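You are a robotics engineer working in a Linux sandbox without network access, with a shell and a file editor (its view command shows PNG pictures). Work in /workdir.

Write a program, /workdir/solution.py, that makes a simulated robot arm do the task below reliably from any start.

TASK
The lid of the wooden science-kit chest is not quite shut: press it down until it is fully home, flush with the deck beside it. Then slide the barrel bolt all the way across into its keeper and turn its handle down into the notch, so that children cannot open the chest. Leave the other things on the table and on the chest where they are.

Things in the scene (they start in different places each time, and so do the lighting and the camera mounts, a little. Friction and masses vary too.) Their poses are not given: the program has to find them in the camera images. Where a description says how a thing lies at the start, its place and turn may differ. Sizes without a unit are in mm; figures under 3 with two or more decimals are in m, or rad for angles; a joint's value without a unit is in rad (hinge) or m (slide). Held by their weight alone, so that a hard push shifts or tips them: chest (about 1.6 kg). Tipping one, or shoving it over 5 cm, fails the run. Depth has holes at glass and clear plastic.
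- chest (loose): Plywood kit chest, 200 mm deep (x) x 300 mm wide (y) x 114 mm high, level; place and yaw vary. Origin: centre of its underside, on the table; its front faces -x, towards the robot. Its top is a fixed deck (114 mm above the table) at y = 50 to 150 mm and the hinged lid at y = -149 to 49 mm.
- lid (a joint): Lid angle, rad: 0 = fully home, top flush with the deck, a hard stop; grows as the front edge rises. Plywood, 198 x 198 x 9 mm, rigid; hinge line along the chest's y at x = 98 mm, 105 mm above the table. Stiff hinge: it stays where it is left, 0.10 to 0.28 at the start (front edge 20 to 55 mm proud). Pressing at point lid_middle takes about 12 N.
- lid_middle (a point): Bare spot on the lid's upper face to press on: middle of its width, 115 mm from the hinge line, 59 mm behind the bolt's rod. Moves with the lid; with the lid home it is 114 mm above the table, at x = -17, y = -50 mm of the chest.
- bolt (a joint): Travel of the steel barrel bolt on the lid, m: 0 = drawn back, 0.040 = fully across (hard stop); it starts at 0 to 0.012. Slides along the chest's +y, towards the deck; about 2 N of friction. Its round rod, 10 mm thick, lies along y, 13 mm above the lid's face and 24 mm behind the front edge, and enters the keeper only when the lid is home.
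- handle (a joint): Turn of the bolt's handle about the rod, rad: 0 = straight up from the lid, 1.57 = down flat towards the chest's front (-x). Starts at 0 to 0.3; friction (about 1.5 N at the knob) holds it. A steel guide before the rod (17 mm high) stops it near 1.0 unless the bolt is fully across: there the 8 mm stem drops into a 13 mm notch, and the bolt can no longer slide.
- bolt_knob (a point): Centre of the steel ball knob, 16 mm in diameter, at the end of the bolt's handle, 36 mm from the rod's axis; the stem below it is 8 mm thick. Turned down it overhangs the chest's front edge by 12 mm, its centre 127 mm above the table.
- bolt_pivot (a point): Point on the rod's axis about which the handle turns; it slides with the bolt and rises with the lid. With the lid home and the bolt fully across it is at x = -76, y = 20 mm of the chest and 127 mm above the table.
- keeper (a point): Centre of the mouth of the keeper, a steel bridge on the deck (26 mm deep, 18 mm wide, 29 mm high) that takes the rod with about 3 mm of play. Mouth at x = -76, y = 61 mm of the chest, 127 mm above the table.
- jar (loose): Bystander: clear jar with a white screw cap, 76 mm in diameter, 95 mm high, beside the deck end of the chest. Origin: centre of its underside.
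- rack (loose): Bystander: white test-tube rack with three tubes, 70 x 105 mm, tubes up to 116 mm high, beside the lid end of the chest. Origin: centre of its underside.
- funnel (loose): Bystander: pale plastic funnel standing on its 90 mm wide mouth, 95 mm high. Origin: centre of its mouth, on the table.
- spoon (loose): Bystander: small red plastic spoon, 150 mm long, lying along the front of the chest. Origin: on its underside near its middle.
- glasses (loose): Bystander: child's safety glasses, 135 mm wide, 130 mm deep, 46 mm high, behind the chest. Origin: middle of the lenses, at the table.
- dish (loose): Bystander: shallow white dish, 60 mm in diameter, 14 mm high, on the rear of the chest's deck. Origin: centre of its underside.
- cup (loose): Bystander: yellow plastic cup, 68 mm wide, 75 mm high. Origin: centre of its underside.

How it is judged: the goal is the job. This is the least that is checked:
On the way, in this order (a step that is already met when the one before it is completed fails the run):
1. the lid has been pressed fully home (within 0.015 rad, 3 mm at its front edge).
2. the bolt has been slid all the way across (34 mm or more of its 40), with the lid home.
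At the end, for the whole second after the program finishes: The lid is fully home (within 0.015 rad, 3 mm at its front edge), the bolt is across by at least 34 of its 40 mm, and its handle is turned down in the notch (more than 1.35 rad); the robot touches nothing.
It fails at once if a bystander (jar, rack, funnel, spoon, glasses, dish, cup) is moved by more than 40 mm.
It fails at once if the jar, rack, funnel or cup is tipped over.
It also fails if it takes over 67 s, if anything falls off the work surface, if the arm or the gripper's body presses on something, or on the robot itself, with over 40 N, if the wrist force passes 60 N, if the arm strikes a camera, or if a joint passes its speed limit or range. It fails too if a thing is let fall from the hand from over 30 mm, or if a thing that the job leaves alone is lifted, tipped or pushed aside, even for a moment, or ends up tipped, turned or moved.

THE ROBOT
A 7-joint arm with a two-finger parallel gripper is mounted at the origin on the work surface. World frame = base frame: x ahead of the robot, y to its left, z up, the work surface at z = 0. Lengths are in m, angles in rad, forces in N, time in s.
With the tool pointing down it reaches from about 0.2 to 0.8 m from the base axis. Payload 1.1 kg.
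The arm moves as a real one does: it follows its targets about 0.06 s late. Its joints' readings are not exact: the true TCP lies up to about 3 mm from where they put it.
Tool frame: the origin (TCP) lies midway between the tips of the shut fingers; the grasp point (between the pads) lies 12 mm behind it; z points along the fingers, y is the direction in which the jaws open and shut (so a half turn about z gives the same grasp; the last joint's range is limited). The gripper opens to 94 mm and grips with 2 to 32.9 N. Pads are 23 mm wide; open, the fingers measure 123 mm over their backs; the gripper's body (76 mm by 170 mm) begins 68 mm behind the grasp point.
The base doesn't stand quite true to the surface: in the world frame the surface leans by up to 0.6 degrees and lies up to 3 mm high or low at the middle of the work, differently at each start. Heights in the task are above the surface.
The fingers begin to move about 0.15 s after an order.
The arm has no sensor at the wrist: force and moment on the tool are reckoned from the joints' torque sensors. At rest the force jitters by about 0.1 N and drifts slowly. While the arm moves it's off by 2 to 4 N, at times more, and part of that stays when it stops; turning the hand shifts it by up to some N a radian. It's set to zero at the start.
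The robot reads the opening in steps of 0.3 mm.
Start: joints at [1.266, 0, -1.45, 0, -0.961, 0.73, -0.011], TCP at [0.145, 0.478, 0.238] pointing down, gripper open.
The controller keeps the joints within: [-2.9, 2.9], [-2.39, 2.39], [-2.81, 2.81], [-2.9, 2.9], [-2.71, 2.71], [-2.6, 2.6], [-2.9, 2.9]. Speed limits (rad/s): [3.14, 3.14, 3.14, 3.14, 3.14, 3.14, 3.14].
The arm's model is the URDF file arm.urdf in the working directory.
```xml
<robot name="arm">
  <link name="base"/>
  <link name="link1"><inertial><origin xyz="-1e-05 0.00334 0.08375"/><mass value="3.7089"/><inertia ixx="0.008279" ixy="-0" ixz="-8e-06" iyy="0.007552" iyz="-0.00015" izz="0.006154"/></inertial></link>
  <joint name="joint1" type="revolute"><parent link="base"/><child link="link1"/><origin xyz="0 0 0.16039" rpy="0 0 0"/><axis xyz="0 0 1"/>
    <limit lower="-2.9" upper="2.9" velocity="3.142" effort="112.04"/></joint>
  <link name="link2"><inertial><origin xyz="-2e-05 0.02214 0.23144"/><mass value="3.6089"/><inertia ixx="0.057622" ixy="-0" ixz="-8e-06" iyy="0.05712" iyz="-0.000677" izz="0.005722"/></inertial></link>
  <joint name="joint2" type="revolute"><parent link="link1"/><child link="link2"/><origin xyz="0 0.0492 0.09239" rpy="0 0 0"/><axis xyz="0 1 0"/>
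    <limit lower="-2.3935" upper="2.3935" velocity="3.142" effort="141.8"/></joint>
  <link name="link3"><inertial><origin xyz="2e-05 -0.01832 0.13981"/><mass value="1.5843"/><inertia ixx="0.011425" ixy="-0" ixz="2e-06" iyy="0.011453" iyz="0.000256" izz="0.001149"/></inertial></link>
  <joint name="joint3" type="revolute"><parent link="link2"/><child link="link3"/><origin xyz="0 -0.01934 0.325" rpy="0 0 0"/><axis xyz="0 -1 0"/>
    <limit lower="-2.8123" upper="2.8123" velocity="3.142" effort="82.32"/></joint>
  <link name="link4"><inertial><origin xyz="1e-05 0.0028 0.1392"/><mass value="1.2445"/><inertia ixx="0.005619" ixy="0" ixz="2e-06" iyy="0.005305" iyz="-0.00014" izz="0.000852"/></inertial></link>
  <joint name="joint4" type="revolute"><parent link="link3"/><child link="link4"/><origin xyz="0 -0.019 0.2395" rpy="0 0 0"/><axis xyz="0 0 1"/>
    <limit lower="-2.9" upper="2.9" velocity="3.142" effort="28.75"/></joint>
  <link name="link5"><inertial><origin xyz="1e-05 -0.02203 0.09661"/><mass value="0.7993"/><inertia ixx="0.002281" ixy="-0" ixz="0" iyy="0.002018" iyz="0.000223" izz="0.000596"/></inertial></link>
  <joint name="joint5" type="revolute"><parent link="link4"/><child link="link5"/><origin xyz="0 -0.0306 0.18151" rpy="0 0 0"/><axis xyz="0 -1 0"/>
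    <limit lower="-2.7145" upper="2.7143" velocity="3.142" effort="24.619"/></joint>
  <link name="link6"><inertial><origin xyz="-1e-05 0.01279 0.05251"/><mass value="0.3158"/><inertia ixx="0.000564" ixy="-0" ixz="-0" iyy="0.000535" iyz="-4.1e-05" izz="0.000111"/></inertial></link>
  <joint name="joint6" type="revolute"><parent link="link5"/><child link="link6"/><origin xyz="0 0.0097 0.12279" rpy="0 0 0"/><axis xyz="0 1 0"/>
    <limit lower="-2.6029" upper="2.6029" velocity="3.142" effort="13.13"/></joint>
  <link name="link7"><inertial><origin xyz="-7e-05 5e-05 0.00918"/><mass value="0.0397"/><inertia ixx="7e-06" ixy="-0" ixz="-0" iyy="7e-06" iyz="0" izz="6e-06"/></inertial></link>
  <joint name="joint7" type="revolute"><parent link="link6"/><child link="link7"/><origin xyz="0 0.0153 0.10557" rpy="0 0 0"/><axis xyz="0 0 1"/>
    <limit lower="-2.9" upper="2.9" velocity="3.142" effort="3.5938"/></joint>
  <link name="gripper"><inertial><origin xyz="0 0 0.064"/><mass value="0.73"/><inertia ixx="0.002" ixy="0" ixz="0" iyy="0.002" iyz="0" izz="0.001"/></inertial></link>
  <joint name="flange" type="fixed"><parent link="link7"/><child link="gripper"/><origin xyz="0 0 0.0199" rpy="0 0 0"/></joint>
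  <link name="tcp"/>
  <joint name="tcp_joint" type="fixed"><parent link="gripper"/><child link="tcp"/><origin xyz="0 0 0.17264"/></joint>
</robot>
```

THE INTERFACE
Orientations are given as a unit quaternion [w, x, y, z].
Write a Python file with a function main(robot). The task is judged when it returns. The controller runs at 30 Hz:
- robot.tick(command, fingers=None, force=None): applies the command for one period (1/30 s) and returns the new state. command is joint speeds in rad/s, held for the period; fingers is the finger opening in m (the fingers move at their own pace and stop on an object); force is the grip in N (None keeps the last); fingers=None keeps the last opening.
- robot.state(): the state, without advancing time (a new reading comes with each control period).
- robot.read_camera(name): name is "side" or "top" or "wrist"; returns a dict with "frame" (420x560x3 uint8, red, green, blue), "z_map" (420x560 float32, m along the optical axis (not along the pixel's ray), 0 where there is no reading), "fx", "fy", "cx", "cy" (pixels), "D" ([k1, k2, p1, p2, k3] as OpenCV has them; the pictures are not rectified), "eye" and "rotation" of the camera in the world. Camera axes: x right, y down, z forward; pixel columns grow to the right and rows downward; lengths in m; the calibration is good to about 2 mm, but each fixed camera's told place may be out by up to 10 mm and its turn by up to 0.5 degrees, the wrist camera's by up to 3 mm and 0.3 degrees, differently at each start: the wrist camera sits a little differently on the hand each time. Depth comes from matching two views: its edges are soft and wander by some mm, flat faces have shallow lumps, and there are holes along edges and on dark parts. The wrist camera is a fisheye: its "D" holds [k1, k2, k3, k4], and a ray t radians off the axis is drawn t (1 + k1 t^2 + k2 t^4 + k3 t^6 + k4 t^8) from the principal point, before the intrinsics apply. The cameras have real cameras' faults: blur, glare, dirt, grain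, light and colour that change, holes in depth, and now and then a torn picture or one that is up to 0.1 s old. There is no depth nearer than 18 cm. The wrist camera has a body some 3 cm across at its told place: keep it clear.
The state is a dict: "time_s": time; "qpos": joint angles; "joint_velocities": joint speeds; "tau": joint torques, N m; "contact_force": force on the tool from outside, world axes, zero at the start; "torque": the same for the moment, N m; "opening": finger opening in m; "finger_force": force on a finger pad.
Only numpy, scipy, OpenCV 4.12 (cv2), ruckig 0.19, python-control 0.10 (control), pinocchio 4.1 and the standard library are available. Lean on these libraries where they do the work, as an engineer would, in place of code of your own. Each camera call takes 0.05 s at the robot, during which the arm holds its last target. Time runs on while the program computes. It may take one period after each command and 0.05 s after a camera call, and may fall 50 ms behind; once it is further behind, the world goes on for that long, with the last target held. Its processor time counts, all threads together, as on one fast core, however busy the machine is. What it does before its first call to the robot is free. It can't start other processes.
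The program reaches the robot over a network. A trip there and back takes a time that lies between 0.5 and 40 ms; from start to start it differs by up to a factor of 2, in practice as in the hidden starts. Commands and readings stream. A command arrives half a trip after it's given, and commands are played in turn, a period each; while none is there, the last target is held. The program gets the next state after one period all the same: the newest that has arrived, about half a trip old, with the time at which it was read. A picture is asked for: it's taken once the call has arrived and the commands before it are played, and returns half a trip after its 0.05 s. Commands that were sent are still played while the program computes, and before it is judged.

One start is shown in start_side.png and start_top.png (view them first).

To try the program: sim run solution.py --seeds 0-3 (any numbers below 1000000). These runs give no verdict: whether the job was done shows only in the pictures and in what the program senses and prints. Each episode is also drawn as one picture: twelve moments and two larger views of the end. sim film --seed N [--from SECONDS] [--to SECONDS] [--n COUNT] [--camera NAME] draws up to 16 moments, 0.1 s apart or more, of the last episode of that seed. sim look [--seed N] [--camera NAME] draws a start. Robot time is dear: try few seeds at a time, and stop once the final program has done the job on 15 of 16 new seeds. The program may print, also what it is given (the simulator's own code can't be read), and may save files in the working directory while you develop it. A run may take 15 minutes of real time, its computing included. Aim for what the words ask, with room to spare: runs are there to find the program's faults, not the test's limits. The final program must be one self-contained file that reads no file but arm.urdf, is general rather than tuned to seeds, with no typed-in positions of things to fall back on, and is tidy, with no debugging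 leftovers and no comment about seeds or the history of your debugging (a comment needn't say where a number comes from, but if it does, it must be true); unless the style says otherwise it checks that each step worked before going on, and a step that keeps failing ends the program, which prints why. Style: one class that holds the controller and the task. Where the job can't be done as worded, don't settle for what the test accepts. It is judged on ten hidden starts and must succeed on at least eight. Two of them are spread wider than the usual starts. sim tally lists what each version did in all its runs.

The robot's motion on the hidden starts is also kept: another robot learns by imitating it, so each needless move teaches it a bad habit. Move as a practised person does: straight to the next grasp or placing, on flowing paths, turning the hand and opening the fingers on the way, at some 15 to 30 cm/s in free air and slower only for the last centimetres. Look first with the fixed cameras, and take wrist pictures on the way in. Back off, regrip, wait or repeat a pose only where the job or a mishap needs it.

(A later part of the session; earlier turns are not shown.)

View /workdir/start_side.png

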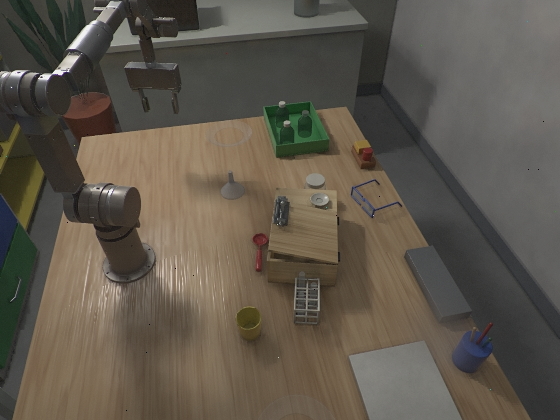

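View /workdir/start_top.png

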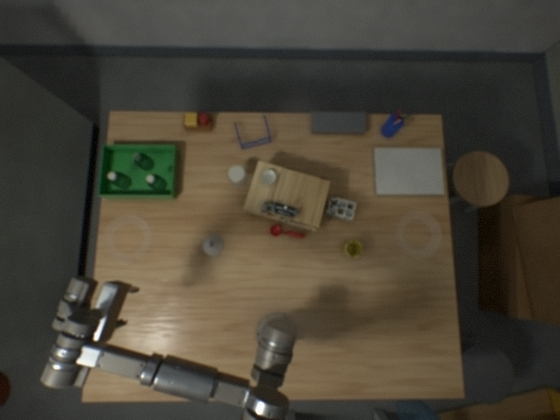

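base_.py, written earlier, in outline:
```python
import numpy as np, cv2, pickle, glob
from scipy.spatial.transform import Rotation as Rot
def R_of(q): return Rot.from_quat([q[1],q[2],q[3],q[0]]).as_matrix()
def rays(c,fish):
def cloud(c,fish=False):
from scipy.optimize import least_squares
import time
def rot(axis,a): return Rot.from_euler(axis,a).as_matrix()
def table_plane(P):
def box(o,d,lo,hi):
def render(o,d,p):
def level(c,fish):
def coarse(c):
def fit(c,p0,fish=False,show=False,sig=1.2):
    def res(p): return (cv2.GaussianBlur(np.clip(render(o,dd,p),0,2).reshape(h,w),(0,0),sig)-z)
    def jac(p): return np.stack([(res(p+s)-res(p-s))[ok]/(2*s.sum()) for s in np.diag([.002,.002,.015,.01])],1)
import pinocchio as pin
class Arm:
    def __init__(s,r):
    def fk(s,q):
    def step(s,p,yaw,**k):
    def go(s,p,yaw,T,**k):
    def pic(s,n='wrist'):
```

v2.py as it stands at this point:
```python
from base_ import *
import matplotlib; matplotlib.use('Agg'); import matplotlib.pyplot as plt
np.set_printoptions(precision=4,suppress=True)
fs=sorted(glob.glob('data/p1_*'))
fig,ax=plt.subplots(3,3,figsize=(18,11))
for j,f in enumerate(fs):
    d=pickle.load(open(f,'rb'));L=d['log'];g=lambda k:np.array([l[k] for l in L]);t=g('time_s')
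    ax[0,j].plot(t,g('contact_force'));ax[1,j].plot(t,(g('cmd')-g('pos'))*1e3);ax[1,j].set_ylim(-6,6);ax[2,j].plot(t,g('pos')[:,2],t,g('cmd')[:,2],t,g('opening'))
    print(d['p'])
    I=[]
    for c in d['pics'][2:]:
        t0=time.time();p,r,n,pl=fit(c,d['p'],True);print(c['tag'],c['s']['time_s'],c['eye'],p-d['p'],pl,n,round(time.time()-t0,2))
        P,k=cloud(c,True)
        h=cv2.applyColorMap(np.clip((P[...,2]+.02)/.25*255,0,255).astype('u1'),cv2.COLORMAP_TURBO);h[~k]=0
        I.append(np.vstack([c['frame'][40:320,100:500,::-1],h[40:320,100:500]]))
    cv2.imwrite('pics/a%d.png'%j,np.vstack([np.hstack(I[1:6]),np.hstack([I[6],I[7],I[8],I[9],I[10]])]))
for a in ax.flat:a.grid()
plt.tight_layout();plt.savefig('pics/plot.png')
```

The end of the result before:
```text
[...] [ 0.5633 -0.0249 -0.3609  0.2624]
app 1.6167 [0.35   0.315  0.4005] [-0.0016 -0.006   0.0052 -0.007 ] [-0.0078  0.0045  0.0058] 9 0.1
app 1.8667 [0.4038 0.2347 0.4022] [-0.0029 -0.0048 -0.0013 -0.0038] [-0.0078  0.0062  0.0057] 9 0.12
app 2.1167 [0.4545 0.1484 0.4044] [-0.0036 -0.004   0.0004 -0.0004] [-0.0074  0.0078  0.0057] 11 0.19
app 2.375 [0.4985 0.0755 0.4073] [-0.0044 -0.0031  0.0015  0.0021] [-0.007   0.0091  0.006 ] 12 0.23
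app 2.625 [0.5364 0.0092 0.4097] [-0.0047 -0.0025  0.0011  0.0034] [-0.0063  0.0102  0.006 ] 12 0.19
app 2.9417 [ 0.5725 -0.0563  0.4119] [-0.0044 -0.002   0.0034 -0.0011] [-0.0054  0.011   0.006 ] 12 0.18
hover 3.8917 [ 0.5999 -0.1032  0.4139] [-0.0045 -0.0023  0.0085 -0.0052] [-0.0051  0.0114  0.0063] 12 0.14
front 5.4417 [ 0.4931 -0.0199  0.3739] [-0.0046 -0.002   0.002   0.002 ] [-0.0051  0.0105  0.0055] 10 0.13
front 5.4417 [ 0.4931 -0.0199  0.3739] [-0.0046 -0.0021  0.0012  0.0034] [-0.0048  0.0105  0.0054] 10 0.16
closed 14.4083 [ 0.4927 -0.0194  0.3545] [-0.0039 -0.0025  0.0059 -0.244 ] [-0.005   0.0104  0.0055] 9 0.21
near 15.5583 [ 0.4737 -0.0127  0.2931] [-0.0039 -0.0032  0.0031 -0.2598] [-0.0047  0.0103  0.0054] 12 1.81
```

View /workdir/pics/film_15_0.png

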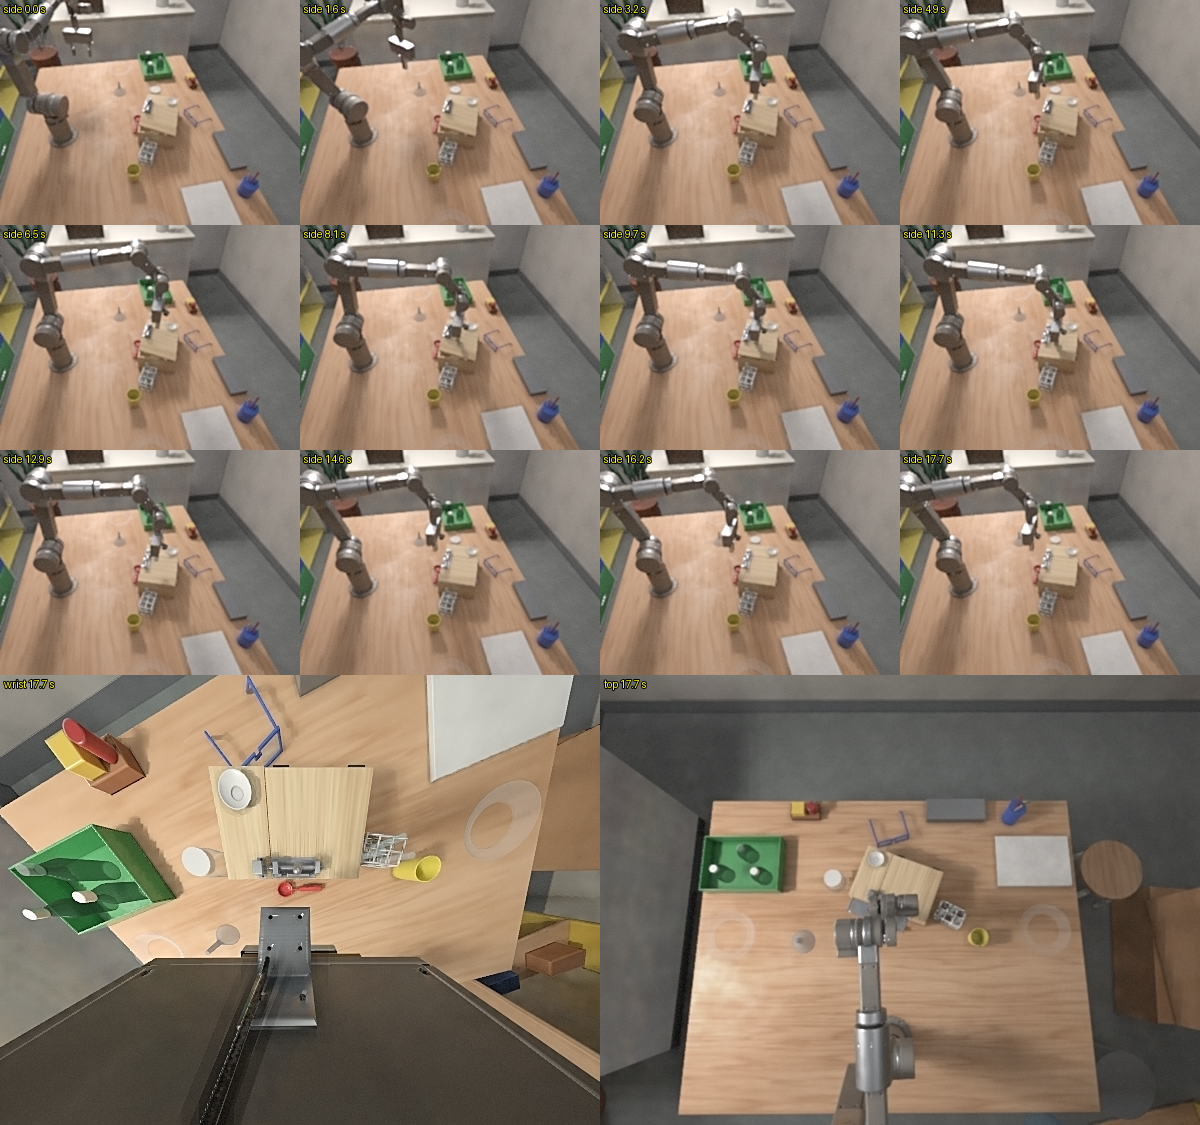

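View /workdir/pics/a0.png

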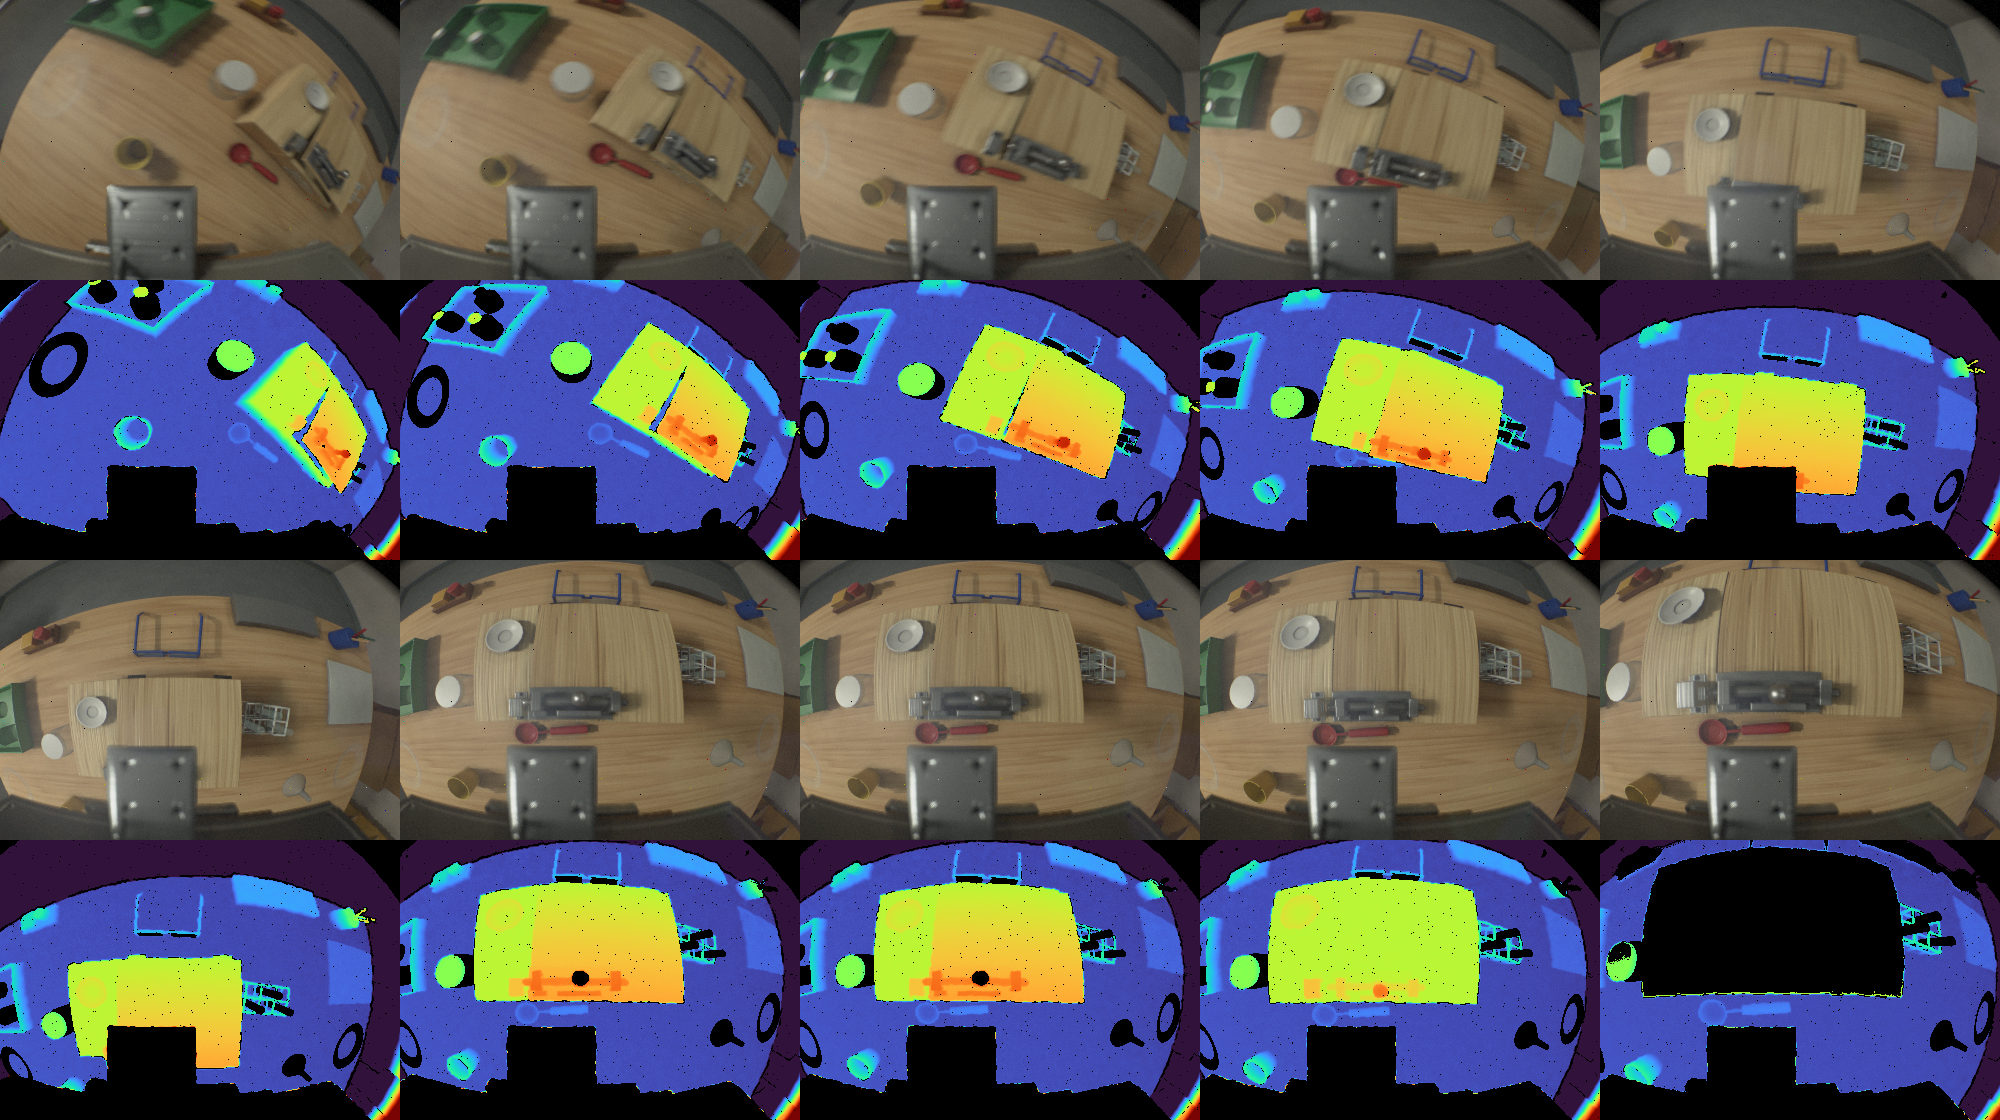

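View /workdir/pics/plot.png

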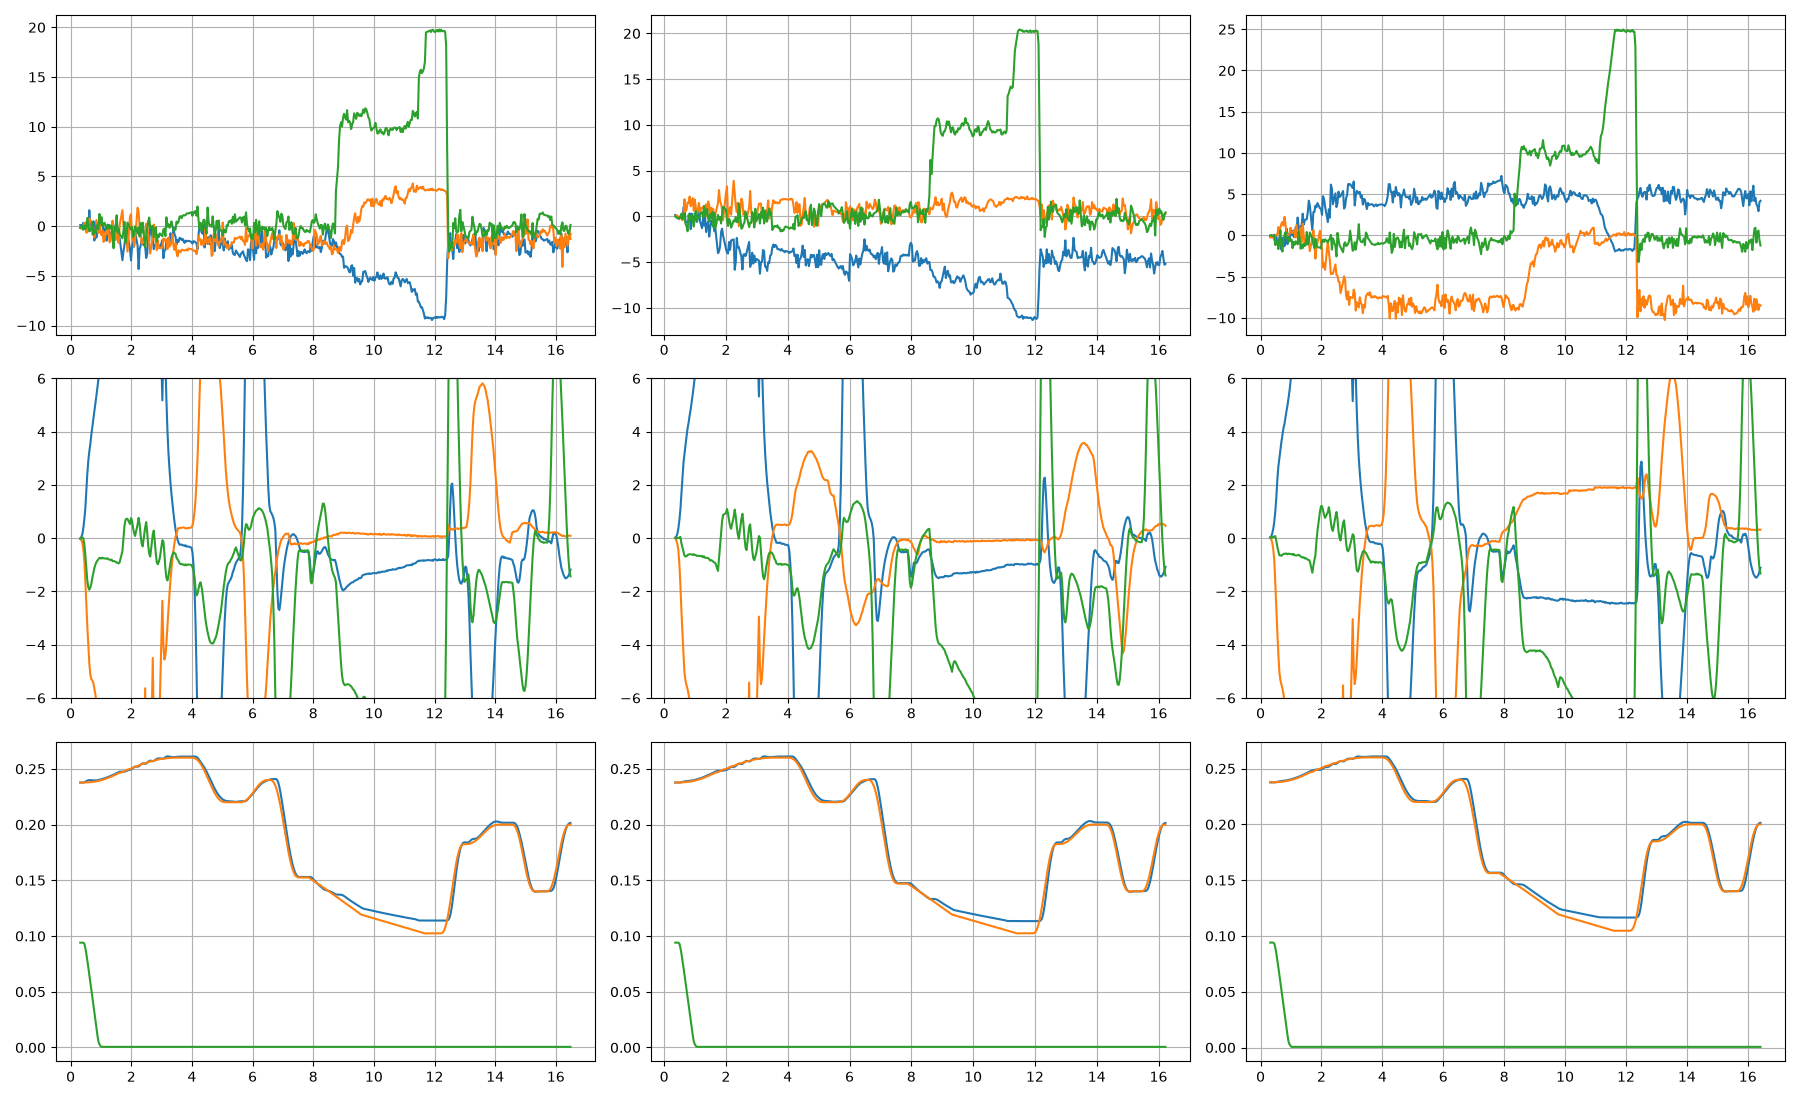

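```bash
cd /workdir; cat > v3.py <<'E'
from base_ import *
import matplotlib; matplotlib.use('Agg'); import matplotlib.pyplot as plt
np.set_printoptions(precision=4,suppress=True)
fs=sorted(glob.glob('data/p1_*'))
fig,ax=plt.subplots(4,3,figsize=(19,12))
for j,f in enumerate(fs):
    d=pickle.load(open(f,'rb'))
    c=d['pics'][-2];p=fit(c,d['p'],True)[0];o,dd,m,n=level(c,True)
    Q=((o+dd*c['z_map'][...,None]-[p[0],p[1],0])@rot('z',p[2]))[m]*1e3
    k=(abs(Q[:,0]+75)<35)&(abs(Q[:,1])<100)&(Q[:,2]>100)
    ax[0,j].scatter(-Q[k,1],Q[k,0],c=Q[k,2],s=12,cmap='turbo',vmin=110,vmax=170);ax[0,j].set_aspect(1);ax[0,j].grid()
    ax[1,j].scatter(-Q[k,1],Q[k,2],s=3);ax[1,j].grid()
    k=(abs(Q[:,0])<100)&(abs(Q[:,1])<150)&(Q[:,2]>100)
    s=ax[2,j].scatter(-Q[k,1],Q[k,0],c=Q[k,2],s=12,cmap='turbo',vmin=110,vmax=120)
    ax[3,j].imshow(d['pics'][-1]['frame'][130:215,170:370],interpolation='bicubic')
plt.tight_layout();plt.savefig('pics/plot.png')
E
python v3.py
```

View /workdir/pics/plot.png

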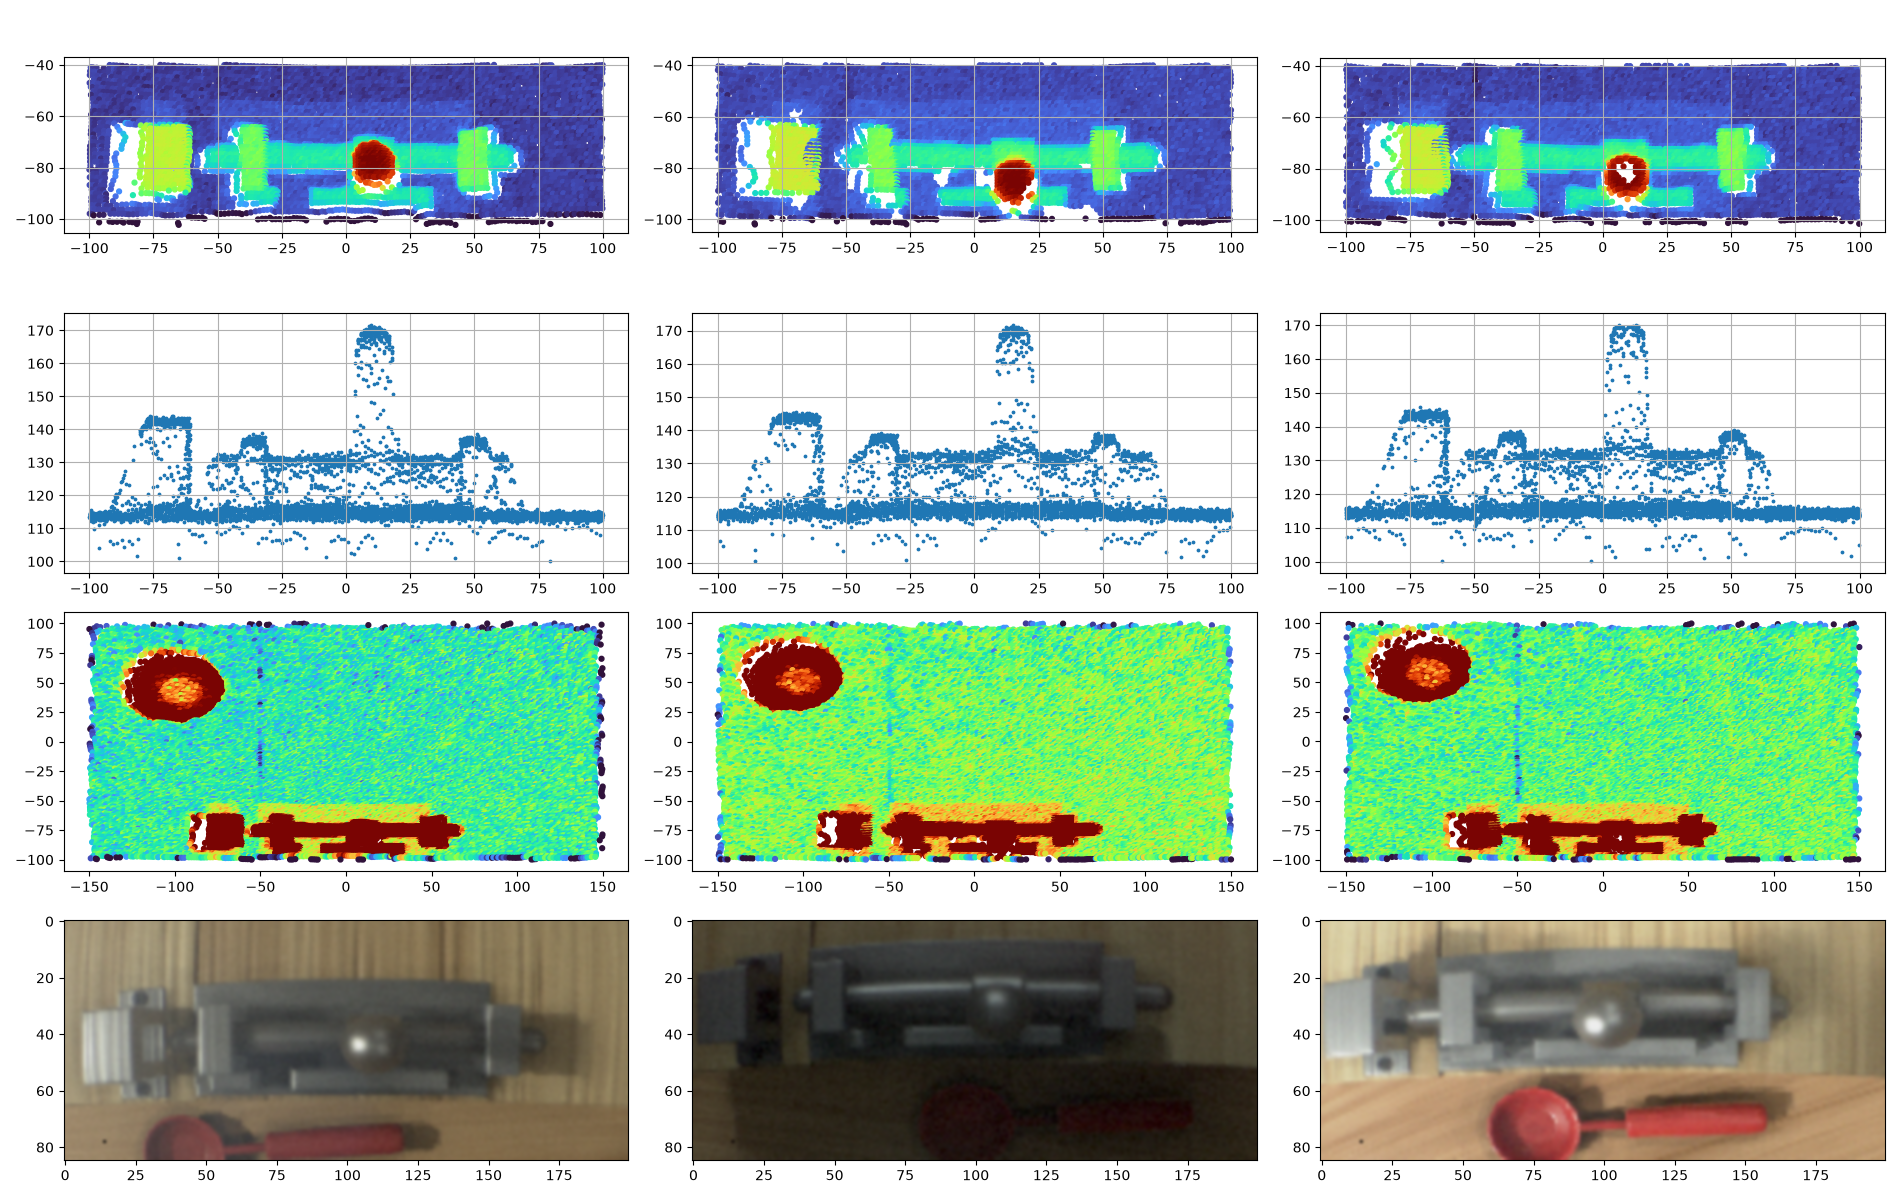

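```bash
cd /workdir; cat > solution.py <<'E'
"""Press the chest's lid home, slide its bolt across and turn the handle down.

A fixed camera finds the chest; a wrist picture on the way in refines that and
finds the knob. The shut fingertips press the lid, then pinch the knob lightly
and lead it along the rod and round into the notch. A wrist picture after
letting go checks the result. Hand positions are in the chest's frame.
"""
from collections import deque, namedtuple

import cv2
import numpy as np
import pinocchio as pin
from ruckig import InputParameter, Ruckig, Trajectory
from scipy.interpolate import BPoly
from scipy.optimize import least_squares

cv2.setNumThreads(1)

DT = 1 / 30
MAX_JOINT_SPEED = 2.0
HAND_DOWN = np.diag([-1.0, 1.0, -1.0])  # jaws along the rod, camera on the far side

# The chest, in its own frame.
HALF_DEPTH, HALF_WIDTH, TOP = 0.100, 0.150, 0.114
BODY_BOX = ((-HALF_DEPTH, -HALF_WIDTH, 0.0), (HALF_DEPTH, HALF_WIDTH, 0.105))
DECK_BOX = ((-HALF_DEPTH, 0.050, 0.0), (HALF_DEPTH, HALF_WIDTH, TOP))
LID_BOX = ((-HALF_DEPTH, -0.149, 0.105), (0.098, 0.049, TOP))
HINGE = np.array([0.098, 0.0, 0.105])
LID_MIDDLE = np.array([-0.017, -0.050, TOP])
LID_LEVER = HINGE[0] - LID_MIDDLE[0]
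PIVOT_DRAWN_BACK = np.array([-0.076, -0.020, 0.127])
BOLT_TRAVEL, HANDLE_DOWN = 0.040, np.pi / 2
HANDLE_LENGTH, KNOB_RADIUS = 0.036, 0.008

FREE_SPEED, PRESS_SPEED, BOLT_SPEED = 0.28, 0.05, 0.05
TRAVEL_HEIGHT = 0.27  # clears a raised knob and keeps it within the wrist camera's depth range
VIEWPOINT = np.array([-0.145, 0.020, 0.22])
KNOB_IN_HAND = np.array([0.002, 0.0, 0.008])  # near the tips, which then clear the guide
KNOB_OPENING, KNOB_GRIP = 0.040, 5.0
ATTEMPTS = 3

# A depth picture in the table's frame; `table` places that frame in the world.
View = namedtuple("View", "table eye rays depth")


class StepFailed(Exception):
    """A step did not have its expected effect."""


def rotation(axis, angle):
    return pin.exp3(angle * np.eye(3)["xyz".index(axis)])


def on_lid(point, lid):
    """Where a point of the shut lid is when the lid is raised by the angle `lid`."""
    return HINGE + (point - HINGE) @ rotation("y", lid).T


def knob_at(bolt, handle):
    """The knob's centre with the lid home."""
    return PIVOT_DRAWN_BACK + [-HANDLE_LENGTH * np.sin(handle), bolt, HANDLE_LENGTH * np.cos(handle)]


def bezier(*points):
    """A finely sampled Bezier curve with these control points."""
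    return BPoly(np.array(points)[:, None, :], [0, 1])(np.linspace(0, 1, 200))


def pixel_rays(picture, fisheye, stride):
    """Rays of unit depth, in camera axes, through every stride-th pixel."""
    rows, cols = picture["z_map"].shape
    pixels = np.dstack(np.meshgrid(np.arange(0.0, cols, stride), np.arange(0.0, rows, stride)))
    matrix = np.array([[picture["fx"], 0, picture["cx"]], [0, picture["fy"], picture["cy"]], [0, 0, 1]])
    undistort = cv2.fisheye.undistortPoints if fisheye else cv2.undistortPoints
    flat = undistort(pixels.reshape(-1, 1, 2), matrix, np.asarray(picture["D"], float))
    return np.dstack([flat.reshape(pixels.shape), np.ones(pixels.shape[:2])])


def camera_pose(picture):
    turn = pin.Quaternion(*map(float, picture["rotation"])).normalized().matrix()
    return pin.SE3(turn, np.asarray(picture["eye"], float))


def level_view(picture, rays, stride):
    """Fit the table's plane in a picture and express the picture in the table's frame."""
    camera = camera_pose(picture)
    depth = picture["z_map"][::stride, ::stride].astype(float)
    points = (rays * depth[..., None])[depth > 0][::5] @ camera.rotation.T + camera.translation
    points = points[(abs(points[:, 2]) < 0.04) & (np.hypot(points[:, 0], points[:, 1]) < 0.85)]
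    if len(points) < 200:
        raise StepFailed("the table is not in the depth picture")
    basis = np.c_[points[:, :2], np.ones(len(points))]
    plane = np.array([0.0, 0.0, np.median(points[:, 2])])
    for tolerance in (0.02, 0.01, 0.005):
        near = abs(basis @ plane - points[:, 2]) < tolerance
        plane = np.linalg.lstsq(basis[near], points[near, 2], rcond=None)[0]
    table = pin.SE3(pin.exp3(np.array([plane[1], -plane[0], 0.0])), np.array([0.0, 0.0, plane[2]]))
    camera = table.actInv(camera)
    return View(table, camera.translation.copy(), rays @ camera.rotation.T, depth)


def search_chest(view):
    """Rough (x, y, yaw): where a chest-sized rectangle best covers what stands chest-high."""
    cell, size, corner = 0.006, 200, np.array([0.0, -0.6])
    points = (view.eye + view.rays * view.depth[..., None])[view.depth > 0]
    points = points[(points[:, 2] > 0.09) & (points[:, 2] < 0.19)]
    edges = [start + cell * np.arange(size + 1) for start in corner]
    covered = (np.histogram2d(points[:, 0], points[:, 1], edges)[0] > 0).astype(np.float32)
    offsets = np.mgrid[-36:37, -36:37] * cell
    best = (-np.inf, None)
    for yaw in np.arange(-1.3, 1.31, 0.1):
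        x, y = abs(np.tensordot(rotation("z", -yaw)[:2, :2], offsets, 1))
        outside = np.maximum(x - HALF_DEPTH, y - HALF_WIDTH)
        template = np.select([outside < 0, outside < 0.03], [1.0, -1.0]).astype(np.float32)
        score = cv2.filter2D(covered, -1, template, borderType=cv2.BORDER_CONSTANT)
        if score.max() > best[0]:
            index = np.array(np.unravel_index(score.argmax(), score.shape))
            best = (score.max(), np.r_[corner + (index + 0.5) * cell, yaw])
    return best[1]


def box_depth(eye, rays, box):
    """Depth at which each ray (a column) meets an axis-aligned box; inf if it misses."""
    low, high = ((np.array(corner) - eye)[:, None] / rays for corner in box)
    enter, leave = np.minimum(low, high).max(axis=0), np.maximum(low, high).min(axis=0)
    return np.where(enter < leave, enter, np.inf)


def model_depth(eye, rays, x, y, yaw, lid):
    """The depth that the table, the chest and its lid would give along each ray."""
    back = rotation("z", -yaw)
    eye, rays = back @ (eye - [x, y, 0.0]), back @ rays
    return np.minimum.reduce([
        -eye[2] / np.minimum(rays[2], -0.1),
        box_depth(eye, rays, BODY_BOX),
        box_depth(eye, rays, DECK_BOX),
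        box_depth(on_lid(eye, -lid), rotation("y", -lid) @ rays, LID_BOX)])


def fit_chest(view, guess):
    """Fit (x, y, yaw, lid) to a view. Returns the chest's world pose and the lid's angle."""
    reach = (TOP - view.eye[2]) / np.minimum(view.rays[..., 2], -0.1)
    at_top = (view.eye + view.rays * reach[..., None] - [*guess[:2], 0.0]) @ rotation("z", guess[2])
    outside = np.maximum(abs(at_top[..., 0]) - HALF_DEPTH, abs(at_top[..., 1]) - HALF_WIDTH)
    used = (outside < 0.05) & (view.depth > 0) & (view.rays[..., 2] < -0.3)
    if (outside[used] < 0).sum() < 500:
        raise StepFailed("too little of the chest is in the depth picture")
    left, top, width, height = cv2.boundingRect(used.astype(np.uint8))
    window = used[top:top + height, left:left + width]
    rays, depth = np.ascontiguousarray(view.rays[used].T), view.depth[used]

    def misfit(params):
        # Blurring lets the outline pull on the pose and evens out the soft edges.
        image = np.zeros(window.shape)
        image[window] = model_depth(view.eye, rays, *params) - depth
        return cv2.GaussianBlur(image, (0, 0), 1.0)[window]

    def slopes(params):
        steps = np.diag([0.003, 0.003, 0.02, 0.01])
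        return np.stack([(misfit(params + s) - misfit(params - s)) / (2 * s.sum()) for s in steps], axis=1)

    params = guess
    for loss, scale in (("soft_l1", 0.03), ("cauchy", 0.005)):
        params = least_squares(misfit, params, slopes, loss=loss, f_scale=scale, x_scale=[1, 1, 7, 7],
                               max_nfev=5, ftol=1e-3).x
    agreement = np.mean(abs(misfit(params)[outside[used] < 0]) < 0.012)
    if agreement < 0.7:
        raise StepFailed(f"the chest's shape fits only {agreement:.0%} of the depth picture")
    return view.table * pin.SE3(rotation("z", params[2]), np.r_[params[:2], 0.0]), params[3]


def fit_knob(picture, rays, chest, lid):
    """The bolt's travel and the handle's angle, from a ball fitted to the knob."""
    camera = chest.actInv(camera_pose(picture))
    depth = picture["z_map"]
    near = (depth > 0) & (depth < 0.4)
    points = (rays[near] * depth[near, None]) @ camera.rotation.T + camera.translation
    points = on_lid(points, -lid) - PIVOT_DRAWN_BACK
    x, y, z = points.T
    points = points[(abs(np.hypot(x, z) - HANDLE_LENGTH - 0.003) < 0.010) & (x < 0.015) & (z > -0.003)
                    & (abs(y - BOLT_TRAVEL / 2) < BOLT_TRAVEL / 2 + 0.012)]
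    if len(points) < 20:
        raise StepFailed("the knob is not in the wrist picture")
    middle = np.median(points, axis=0)
    sight = middle + PIVOT_DRAWN_BACK - on_lid(camera.translation, -lid)
    fit = least_squares(lambda centre: np.linalg.norm(points - centre, axis=1) - KNOB_RADIUS,
                        middle + 0.6 * KNOB_RADIUS * sight / np.linalg.norm(sight),
                        loss="cauchy", f_scale=0.0015, max_nfev=15)
    x, y, z = fit.x
    if abs(np.hypot(x, z) - HANDLE_LENGTH) > 0.005 or np.median(abs(fit.fun)) > 0.002:
        raise StepFailed("what the wrist camera sees is not the knob")
    return y, np.arctan2(-x, z)


class ChestBolter:
    """The arm's controller and the task."""

    def __init__(self, robot):
        self.robot = robot
        self.model = pin.buildModelFromUrdf("arm.urdf")
        self.data = self.model.createData()
        self.tcp = self.model.getFrameId("tcp")
        self.state = robot.state()
        self.joints = np.array(self.state["qpos"])  # the arm's joint target
        self.wrist_rays = None
        self.chest = None  # newest estimate of the chest's pose
        self.frame = None  # follows that estimate smoothly; the hand moves in this frame
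        self.tip = None    # the commanded TCP
        self.lid = self.bolt = self.handle = None

    # ---- control

    def hand_pose(self, joints):
        pin.framesForwardKinematics(self.model, self.data, joints)
        return self.data.oMf[self.tcp].copy()

    def measured_tip(self):
        return self.frame.actInv(self.hand_pose(self.state["qpos"]).translation)

    def force(self):
        return self.frame.rotation.T @ self.state["contact_force"]

    def step(self, tip, turn=0.0, fingers=None, grip=None):
        """Command the TCP to `tip` for one period, the hand turned by `turn` from square."""
        self.frame = pin.SE3.Interpolate(self.frame, self.chest, 0.15)
        goal = self.frame * pin.SE3(rotation("z", turn) @ HAND_DOWN, np.array(tip))
        joints = self.joints.copy()
        for _ in range(2):
            error = pin.log6(self.hand_pose(joints).actInv(goal)).vector
            jacobian = pin.computeFrameJacobian(self.model, self.data, joints, self.tcp, pin.LOCAL)
            unroll = -0.05 * joints * np.eye(7)[3]  # spare freedom keeps the forearm unrolled
            joints += unroll + jacobian.T @ np.linalg.solve(jacobian @ jacobian.T + 1e-5 * np.eye(6),
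                                                            error - jacobian @ unroll)
        joints = np.clip(joints, self.model.lowerPositionLimit + 0.05, self.model.upperPositionLimit - 0.05)
        speeds = (joints - self.joints) / DT
        speeds /= max(1.0, abs(speeds).max() / MAX_JOINT_SPEED)
        self.joints += speeds * DT
        self.tip = np.array(tip)
        self.state = self.robot.tick(speeds, fingers=fingers, force=grip)

    @staticmethod
    def pace(path, speed, end_speed=0.0, acceleration=0.7):
        """Yield, per period, the point reached on a path and the share of it covered."""
        along = np.r_[0.0, np.cumsum(np.linalg.norm(np.diff(path, axis=0), axis=1))]
        request, profile = InputParameter(1), Trajectory(1)
        request.current_position, request.target_position = [0.0], [along[-1]]
        request.target_velocity, request.max_velocity = [end_speed], [speed]
        request.max_acceleration, request.max_jerk = [acceleration], [4.0]
        Ruckig(1).calculate(request, profile)
        for time in np.linspace(0, profile.duration, int(np.ceil(profile.duration / DT)) + 1)[1:]:
            covered = profile.at_time(time)[0][0]
            yield np.array([np.interp(covered, along, axis) for axis in path.T]), covered / along[-1]

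    def follow(self, path, speed, end_speed=0.0, fingers=None):
        for tip, _ in self.pace(path, speed, end_speed):
            self.step(tip, fingers=fingers)

    # ---- looking

    def find_chest(self):
        """Find the chest with a fixed camera."""
        for name in ("top", "side") * ATTEMPTS:
            picture = self.robot.read_camera(name)
            try:
                view = level_view(picture, pixel_rays(picture, False, 1), 1)
                self.chest, self.lid = fit_chest(view, np.r_[search_chest(view), 0.19])
                break
            except StepFailed as problem:
                print(f"{name} camera: {problem}")
        else:
            raise StepFailed("neither fixed camera shows the chest")
        self.wrist_rays = pixel_rays(self.robot.read_camera("wrist"), True, 1)
        self.frame = self.chest.copy()
        self.tip = self.frame.actInv(self.hand_pose(self.joints).translation)

    def look(self):
        """Update the chest, lid, bolt and handle from a wrist picture; False if it is no good."""
        picture = self.robot.read_camera("wrist")
        try:
            view = level_view(picture, self.wrist_rays[::3, ::3], 3)
            known = view.table.actInv(self.chest)
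            guess = np.r_[known.translation[:2], pin.rpy.matrixToRpy(known.rotation)[2], self.lid]
            self.chest, self.lid = fit_chest(view, guess)
            self.bolt, self.handle = fit_knob(picture, self.wrist_rays, self.chest, self.lid)
        except StepFailed as problem:
            print(f"wrist camera: {problem}")
            return False
        return True
E
cat > t_per.py <<'E'
import solution as S, numpy as np, pickle, glob, time, pinocchio as pin
np.set_printoptions(precision=4,suppress=True,linewidth=200)
f6=lambda T:np.r_[T.translation,pin.rpy.matrixToRpy(T.rotation)]
for f in sorted(glob.glob('data/start_*')):
    d=pickle.load(open(f,'rb'))
    for n in('top','side'):
        t=time.process_time();v=S.level_view(d[n],S.pixel_rays(d[n],False,1),1);g=S.search_chest(v);T,l=S.fit_chest(v,np.r_[g,.19]);print(n,g,f6(T),round(l,3),round(time.process_time()-t,3))
for f in sorted(glob.glob('data/p1_*')):
    d=pickle.load(open(f,'rb'));R=S.pixel_rays(d['pics'][2],True,1);print()
    for c in d['pics'][2:-1]:
        t=time.process_time()
        try:
            v=S.level_view(c,R[::3,::3],3);g=d['p'].copy()
            if c['tag']=='closed':g[3]=0
            T,l=S.fit_chest(v,g);t1=time.process_time();print(c['tag'],f6(T),round(l,3),round(t1-t,3),end=' ');print(np.array(S.fit_knob(c,R,T,l)),round(time.process_time()-t1,3))
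        except S.StepFailed as e: print(e)
E
OMP_NUM_THREADS=1 python t_per.py
```

```text
top [ 0.567 -0.027 -0.4  ] [ 0.5678 -0.0258  0.0106  0.0063  0.0039 -0.3602] 0.245 0.147
side [ 0.561 -0.027 -0.3  ] [ 0.5575 -0.0243  0.0003  0.0065  0.0103 -0.3449] 0.249 0.139
top [ 0.615 -0.117  0.2  ] [ 0.6171 -0.1167  0.0042 -0.0043 -0.0083  0.202 ] 0.12 0.128
side [ 0.621 -0.111  0.2  ] [ 0.6224 -0.1078 -0.0107 -0.0073 -0.0111  0.201 ] 0.119 0.138
top [ 0.609  0.045 -0.1  ] [ 0.6112  0.0448  0.0068  0.0087 -0.0042 -0.0744] 0.211 0.13
side [ 0.615  0.051 -0.1  ] [ 0.6151  0.0525  0.0024  0.0108 -0.0069 -0.0657] 0.201 0.115
top [ 0.603 -0.063 -0.2  ] [ 0.6066 -0.0614 -0.0036 -0.0004  0.0073 -0.1705] 0.208 0.112
side [ 0.603 -0.069 -0.2  ] [ 0.6045 -0.0669 -0.0009 -0.0006  0.0106 -0.1708] 0.214 0.121
top [ 0.573 -0.015  0.2  ] [ 0.5716 -0.0113 -0.0077  0.0075  0.0104  0.1527] 0.164 0.136
side [ 0.579 -0.033  0.2  ] [ 0.5811 -0.0297 -0.0055 -0.0007  0.012   0.1595] 0.159 0.125
top [ 0.519  0.105 -0.1  ] [ 0.5236  0.1037 -0.0047  0.0093  0.0014 -0.0469] 0.109 0.107
side [ 0.519  0.099 -0.1  ] [ 0.5178  0.1052  0.0086  0.0132 -0.0017 -0.0413] 0.1 0.123
top [0.513 0.021 0.1  ] [ 0.5143  0.0199  0.0032  0.0067 -0.0121  0.0795] 0.153 0.125
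side [0.507 0.021 0.1  ] [ 0.5074  0.0288  0.0011  0.009  -0.0046  0.0765] 0.155 0.128
top [0.525 0.039 0.   ] [ 0.5272  0.0393  0.0001 -0.0023  0.0061  0.027 ] 0.281 0.133
side [0.537 0.045 0.   ] [0.536  0.0501 0.0037 0.0009 0.0004 0.0115] 0.281 0.13
top [0.465 0.195 0.6  ] [ 0.463   0.198   0.0019 -0.      0.0047  0.5717] 0.264 0.135
side [0.459 0.189 0.6  ] [ 0.4607  0.1961 -0.0044 -0.0008  0.0075  0.5633] 0.261 0.133
top [ 0.555 -0.063  0.2  ] [ 0.5573 -0.0625 -0.0015 -0.0034  0.0063  0.1684] 0.234 0.116
side [ 0.537 -0.063  0.2  ] [ 0.5383 -0.0568 -0.0055  0.0042  0.0097  0.1714] 0.226 0.126
top [ 0.603 -0.033 -0.2  ] [ 0.6025 -0.033   0.002   0.0082  0.0106 -0.2592] 0.19 0.123
side [ 0.603 -0.027 -0.3  ] [ 0.5984 -0.0204  0.0035  0.0064  0.0121 -0.2483] 0.194 0.128
top [ 0.489 -0.039 -0.3  ] [ 0.4856 -0.0386 -0.0006 -0.0042 -0.0002 -0.3314] 0.124 0.127
side [ 0.495 -0.045 -0.3  ] [ 0.4972 -0.0408  0.0072  0.0005 -0.0043 -0.3237] 0.122 0.129

app [ 0.6005  0.0385  0.0019  0.0016  0.0007 -0.0715] 0.236 0.015 what the wrist camera sees is not the knob
app [ 0.5995  0.0386  0.0013  0.0027  0.0016 -0.0729] 0.243 0.014 what the wrist camera sees is not the knob
app [ 0.5991  0.039   0.001   0.0032  0.0026 -0.074 ] 0.217 0.017 [0.009 0.073] 0.007
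app [ 0.5986  0.0391  0.0009  0.0041  0.0029 -0.0678] 0.214 0.02 [0.0095 0.056 ] 0.007
app [ 0.5981  0.0397  0.0009  0.0041  0.0034 -0.0718] 0.211 0.018 [0.0086 0.0378] 0.008
app [ 0.5987  0.0398  0.0009  0.0048  0.004  -0.0725] 0.207 0.016 the knob is not in the wrist picture
hover [ 0.599   0.0414  0.001   0.005   0.0042 -0.0681] 0.215 0.014 the knob is not in the wrist picture
front [ 0.5981  0.0411  0.0004  0.0045  0.0041 -0.0735] 0.215 0.016 the knob is not in the wrist picture
front [ 0.5979  0.0404  0.0005  0.0047  0.0037 -0.0731] 0.21 0.018 the knob is not in the wrist picture
closed [ 0.5975  0.0402  0.0004  0.0046  0.0039 -0.067 ] 0.004 0.019 [0.0098 0.0417] 0.009

app [ 0.5788 -0.029  -0.0028 -0.0019  0.0146  0.1525] 0.196 0.009 the knob is not in the wrist picture
app [ 0.5779 -0.0281 -0.0033 -0.0007  0.0153  0.1493] 0.171 0.014 [0.0042 0.2701] 0.007
app [ 0.5773 -0.027  -0.0033  0.0005  0.0152  0.1489] 0.17 0.014 [0.0035 0.2849] 0.007
app [ 0.5768 -0.0263 -0.0031  0.0013  0.0158  0.157 ] 0.171 0.018 [0.0042 0.2923] 0.007
app [ 0.5768 -0.0253 -0.0031  0.0025  0.0155  0.157 ] 0.177 0.014 [0.0045 0.3303] 0.007
app [ 0.5773 -0.0249 -0.0027  0.003   0.0154  0.1515] 0.169 0.017 the knob is not in the wrist picture
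hover [ 0.5782 -0.0252 -0.0024  0.0038  0.0148  0.1526] 0.175 0.016 the knob is not in the wrist picture
front [ 0.5774 -0.024  -0.003   0.0038  0.0148  0.1588] 0.187 0.017 the knob is not in the wrist picture
front [ 0.5776 -0.024  -0.003   0.0037  0.0147  0.1531] 0.185 0.018 the knob is not in the wrist picture
closed [ 0.5778 -0.0249 -0.0028  0.0036  0.0145  0.1517] 0.015 0.016 [0.0049 0.3034] 0.009

app [ 0.5611 -0.0303  0.0013  0.0019  0.009  -0.3567] 0.29 0.011 the knob is not in the wrist picture
app [ 0.5606 -0.0296  0.0011  0.0034  0.0095 -0.3613] 0.281 0.014 what the wrist camera sees is not the knob
app [ 0.5597 -0.029   0.0014  0.0052  0.0096 -0.3586] 0.275 0.017 [0.0106 0.2707] 0.007
app [ 0.5587 -0.0274  0.0017  0.0062  0.01   -0.3604] 0.261 0.018 [0.0095 0.1834] 0.007
app [ 0.5585 -0.0273  0.0022  0.0073  0.0096 -0.3577] 0.258 0.018 [0.0103 0.2203] 0.007
app [ 0.5592 -0.0274  0.0027  0.0084  0.0089 -0.3627] 0.256 0.014 the knob is not in the wrist picture
hover [ 0.5585 -0.0286  0.0031  0.0092  0.0087 -0.3383] 0.246 0.013 the knob is not in the wrist picture
front [ 0.5588 -0.0273  0.0023  0.0081  0.0083 -0.3546] 0.259 0.02 the knob is not in the wrist picture
front [ 0.5591 -0.0271  0.0023  0.0081  0.0082 -0.3573] 0.259 0.018 the knob is not in the wrist picture
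closed [ 0.5592 -0.0275  0.0024  0.0081  0.0083 -0.3554] 0.013 0.019 [0.0107 0.2311] 0.009
```

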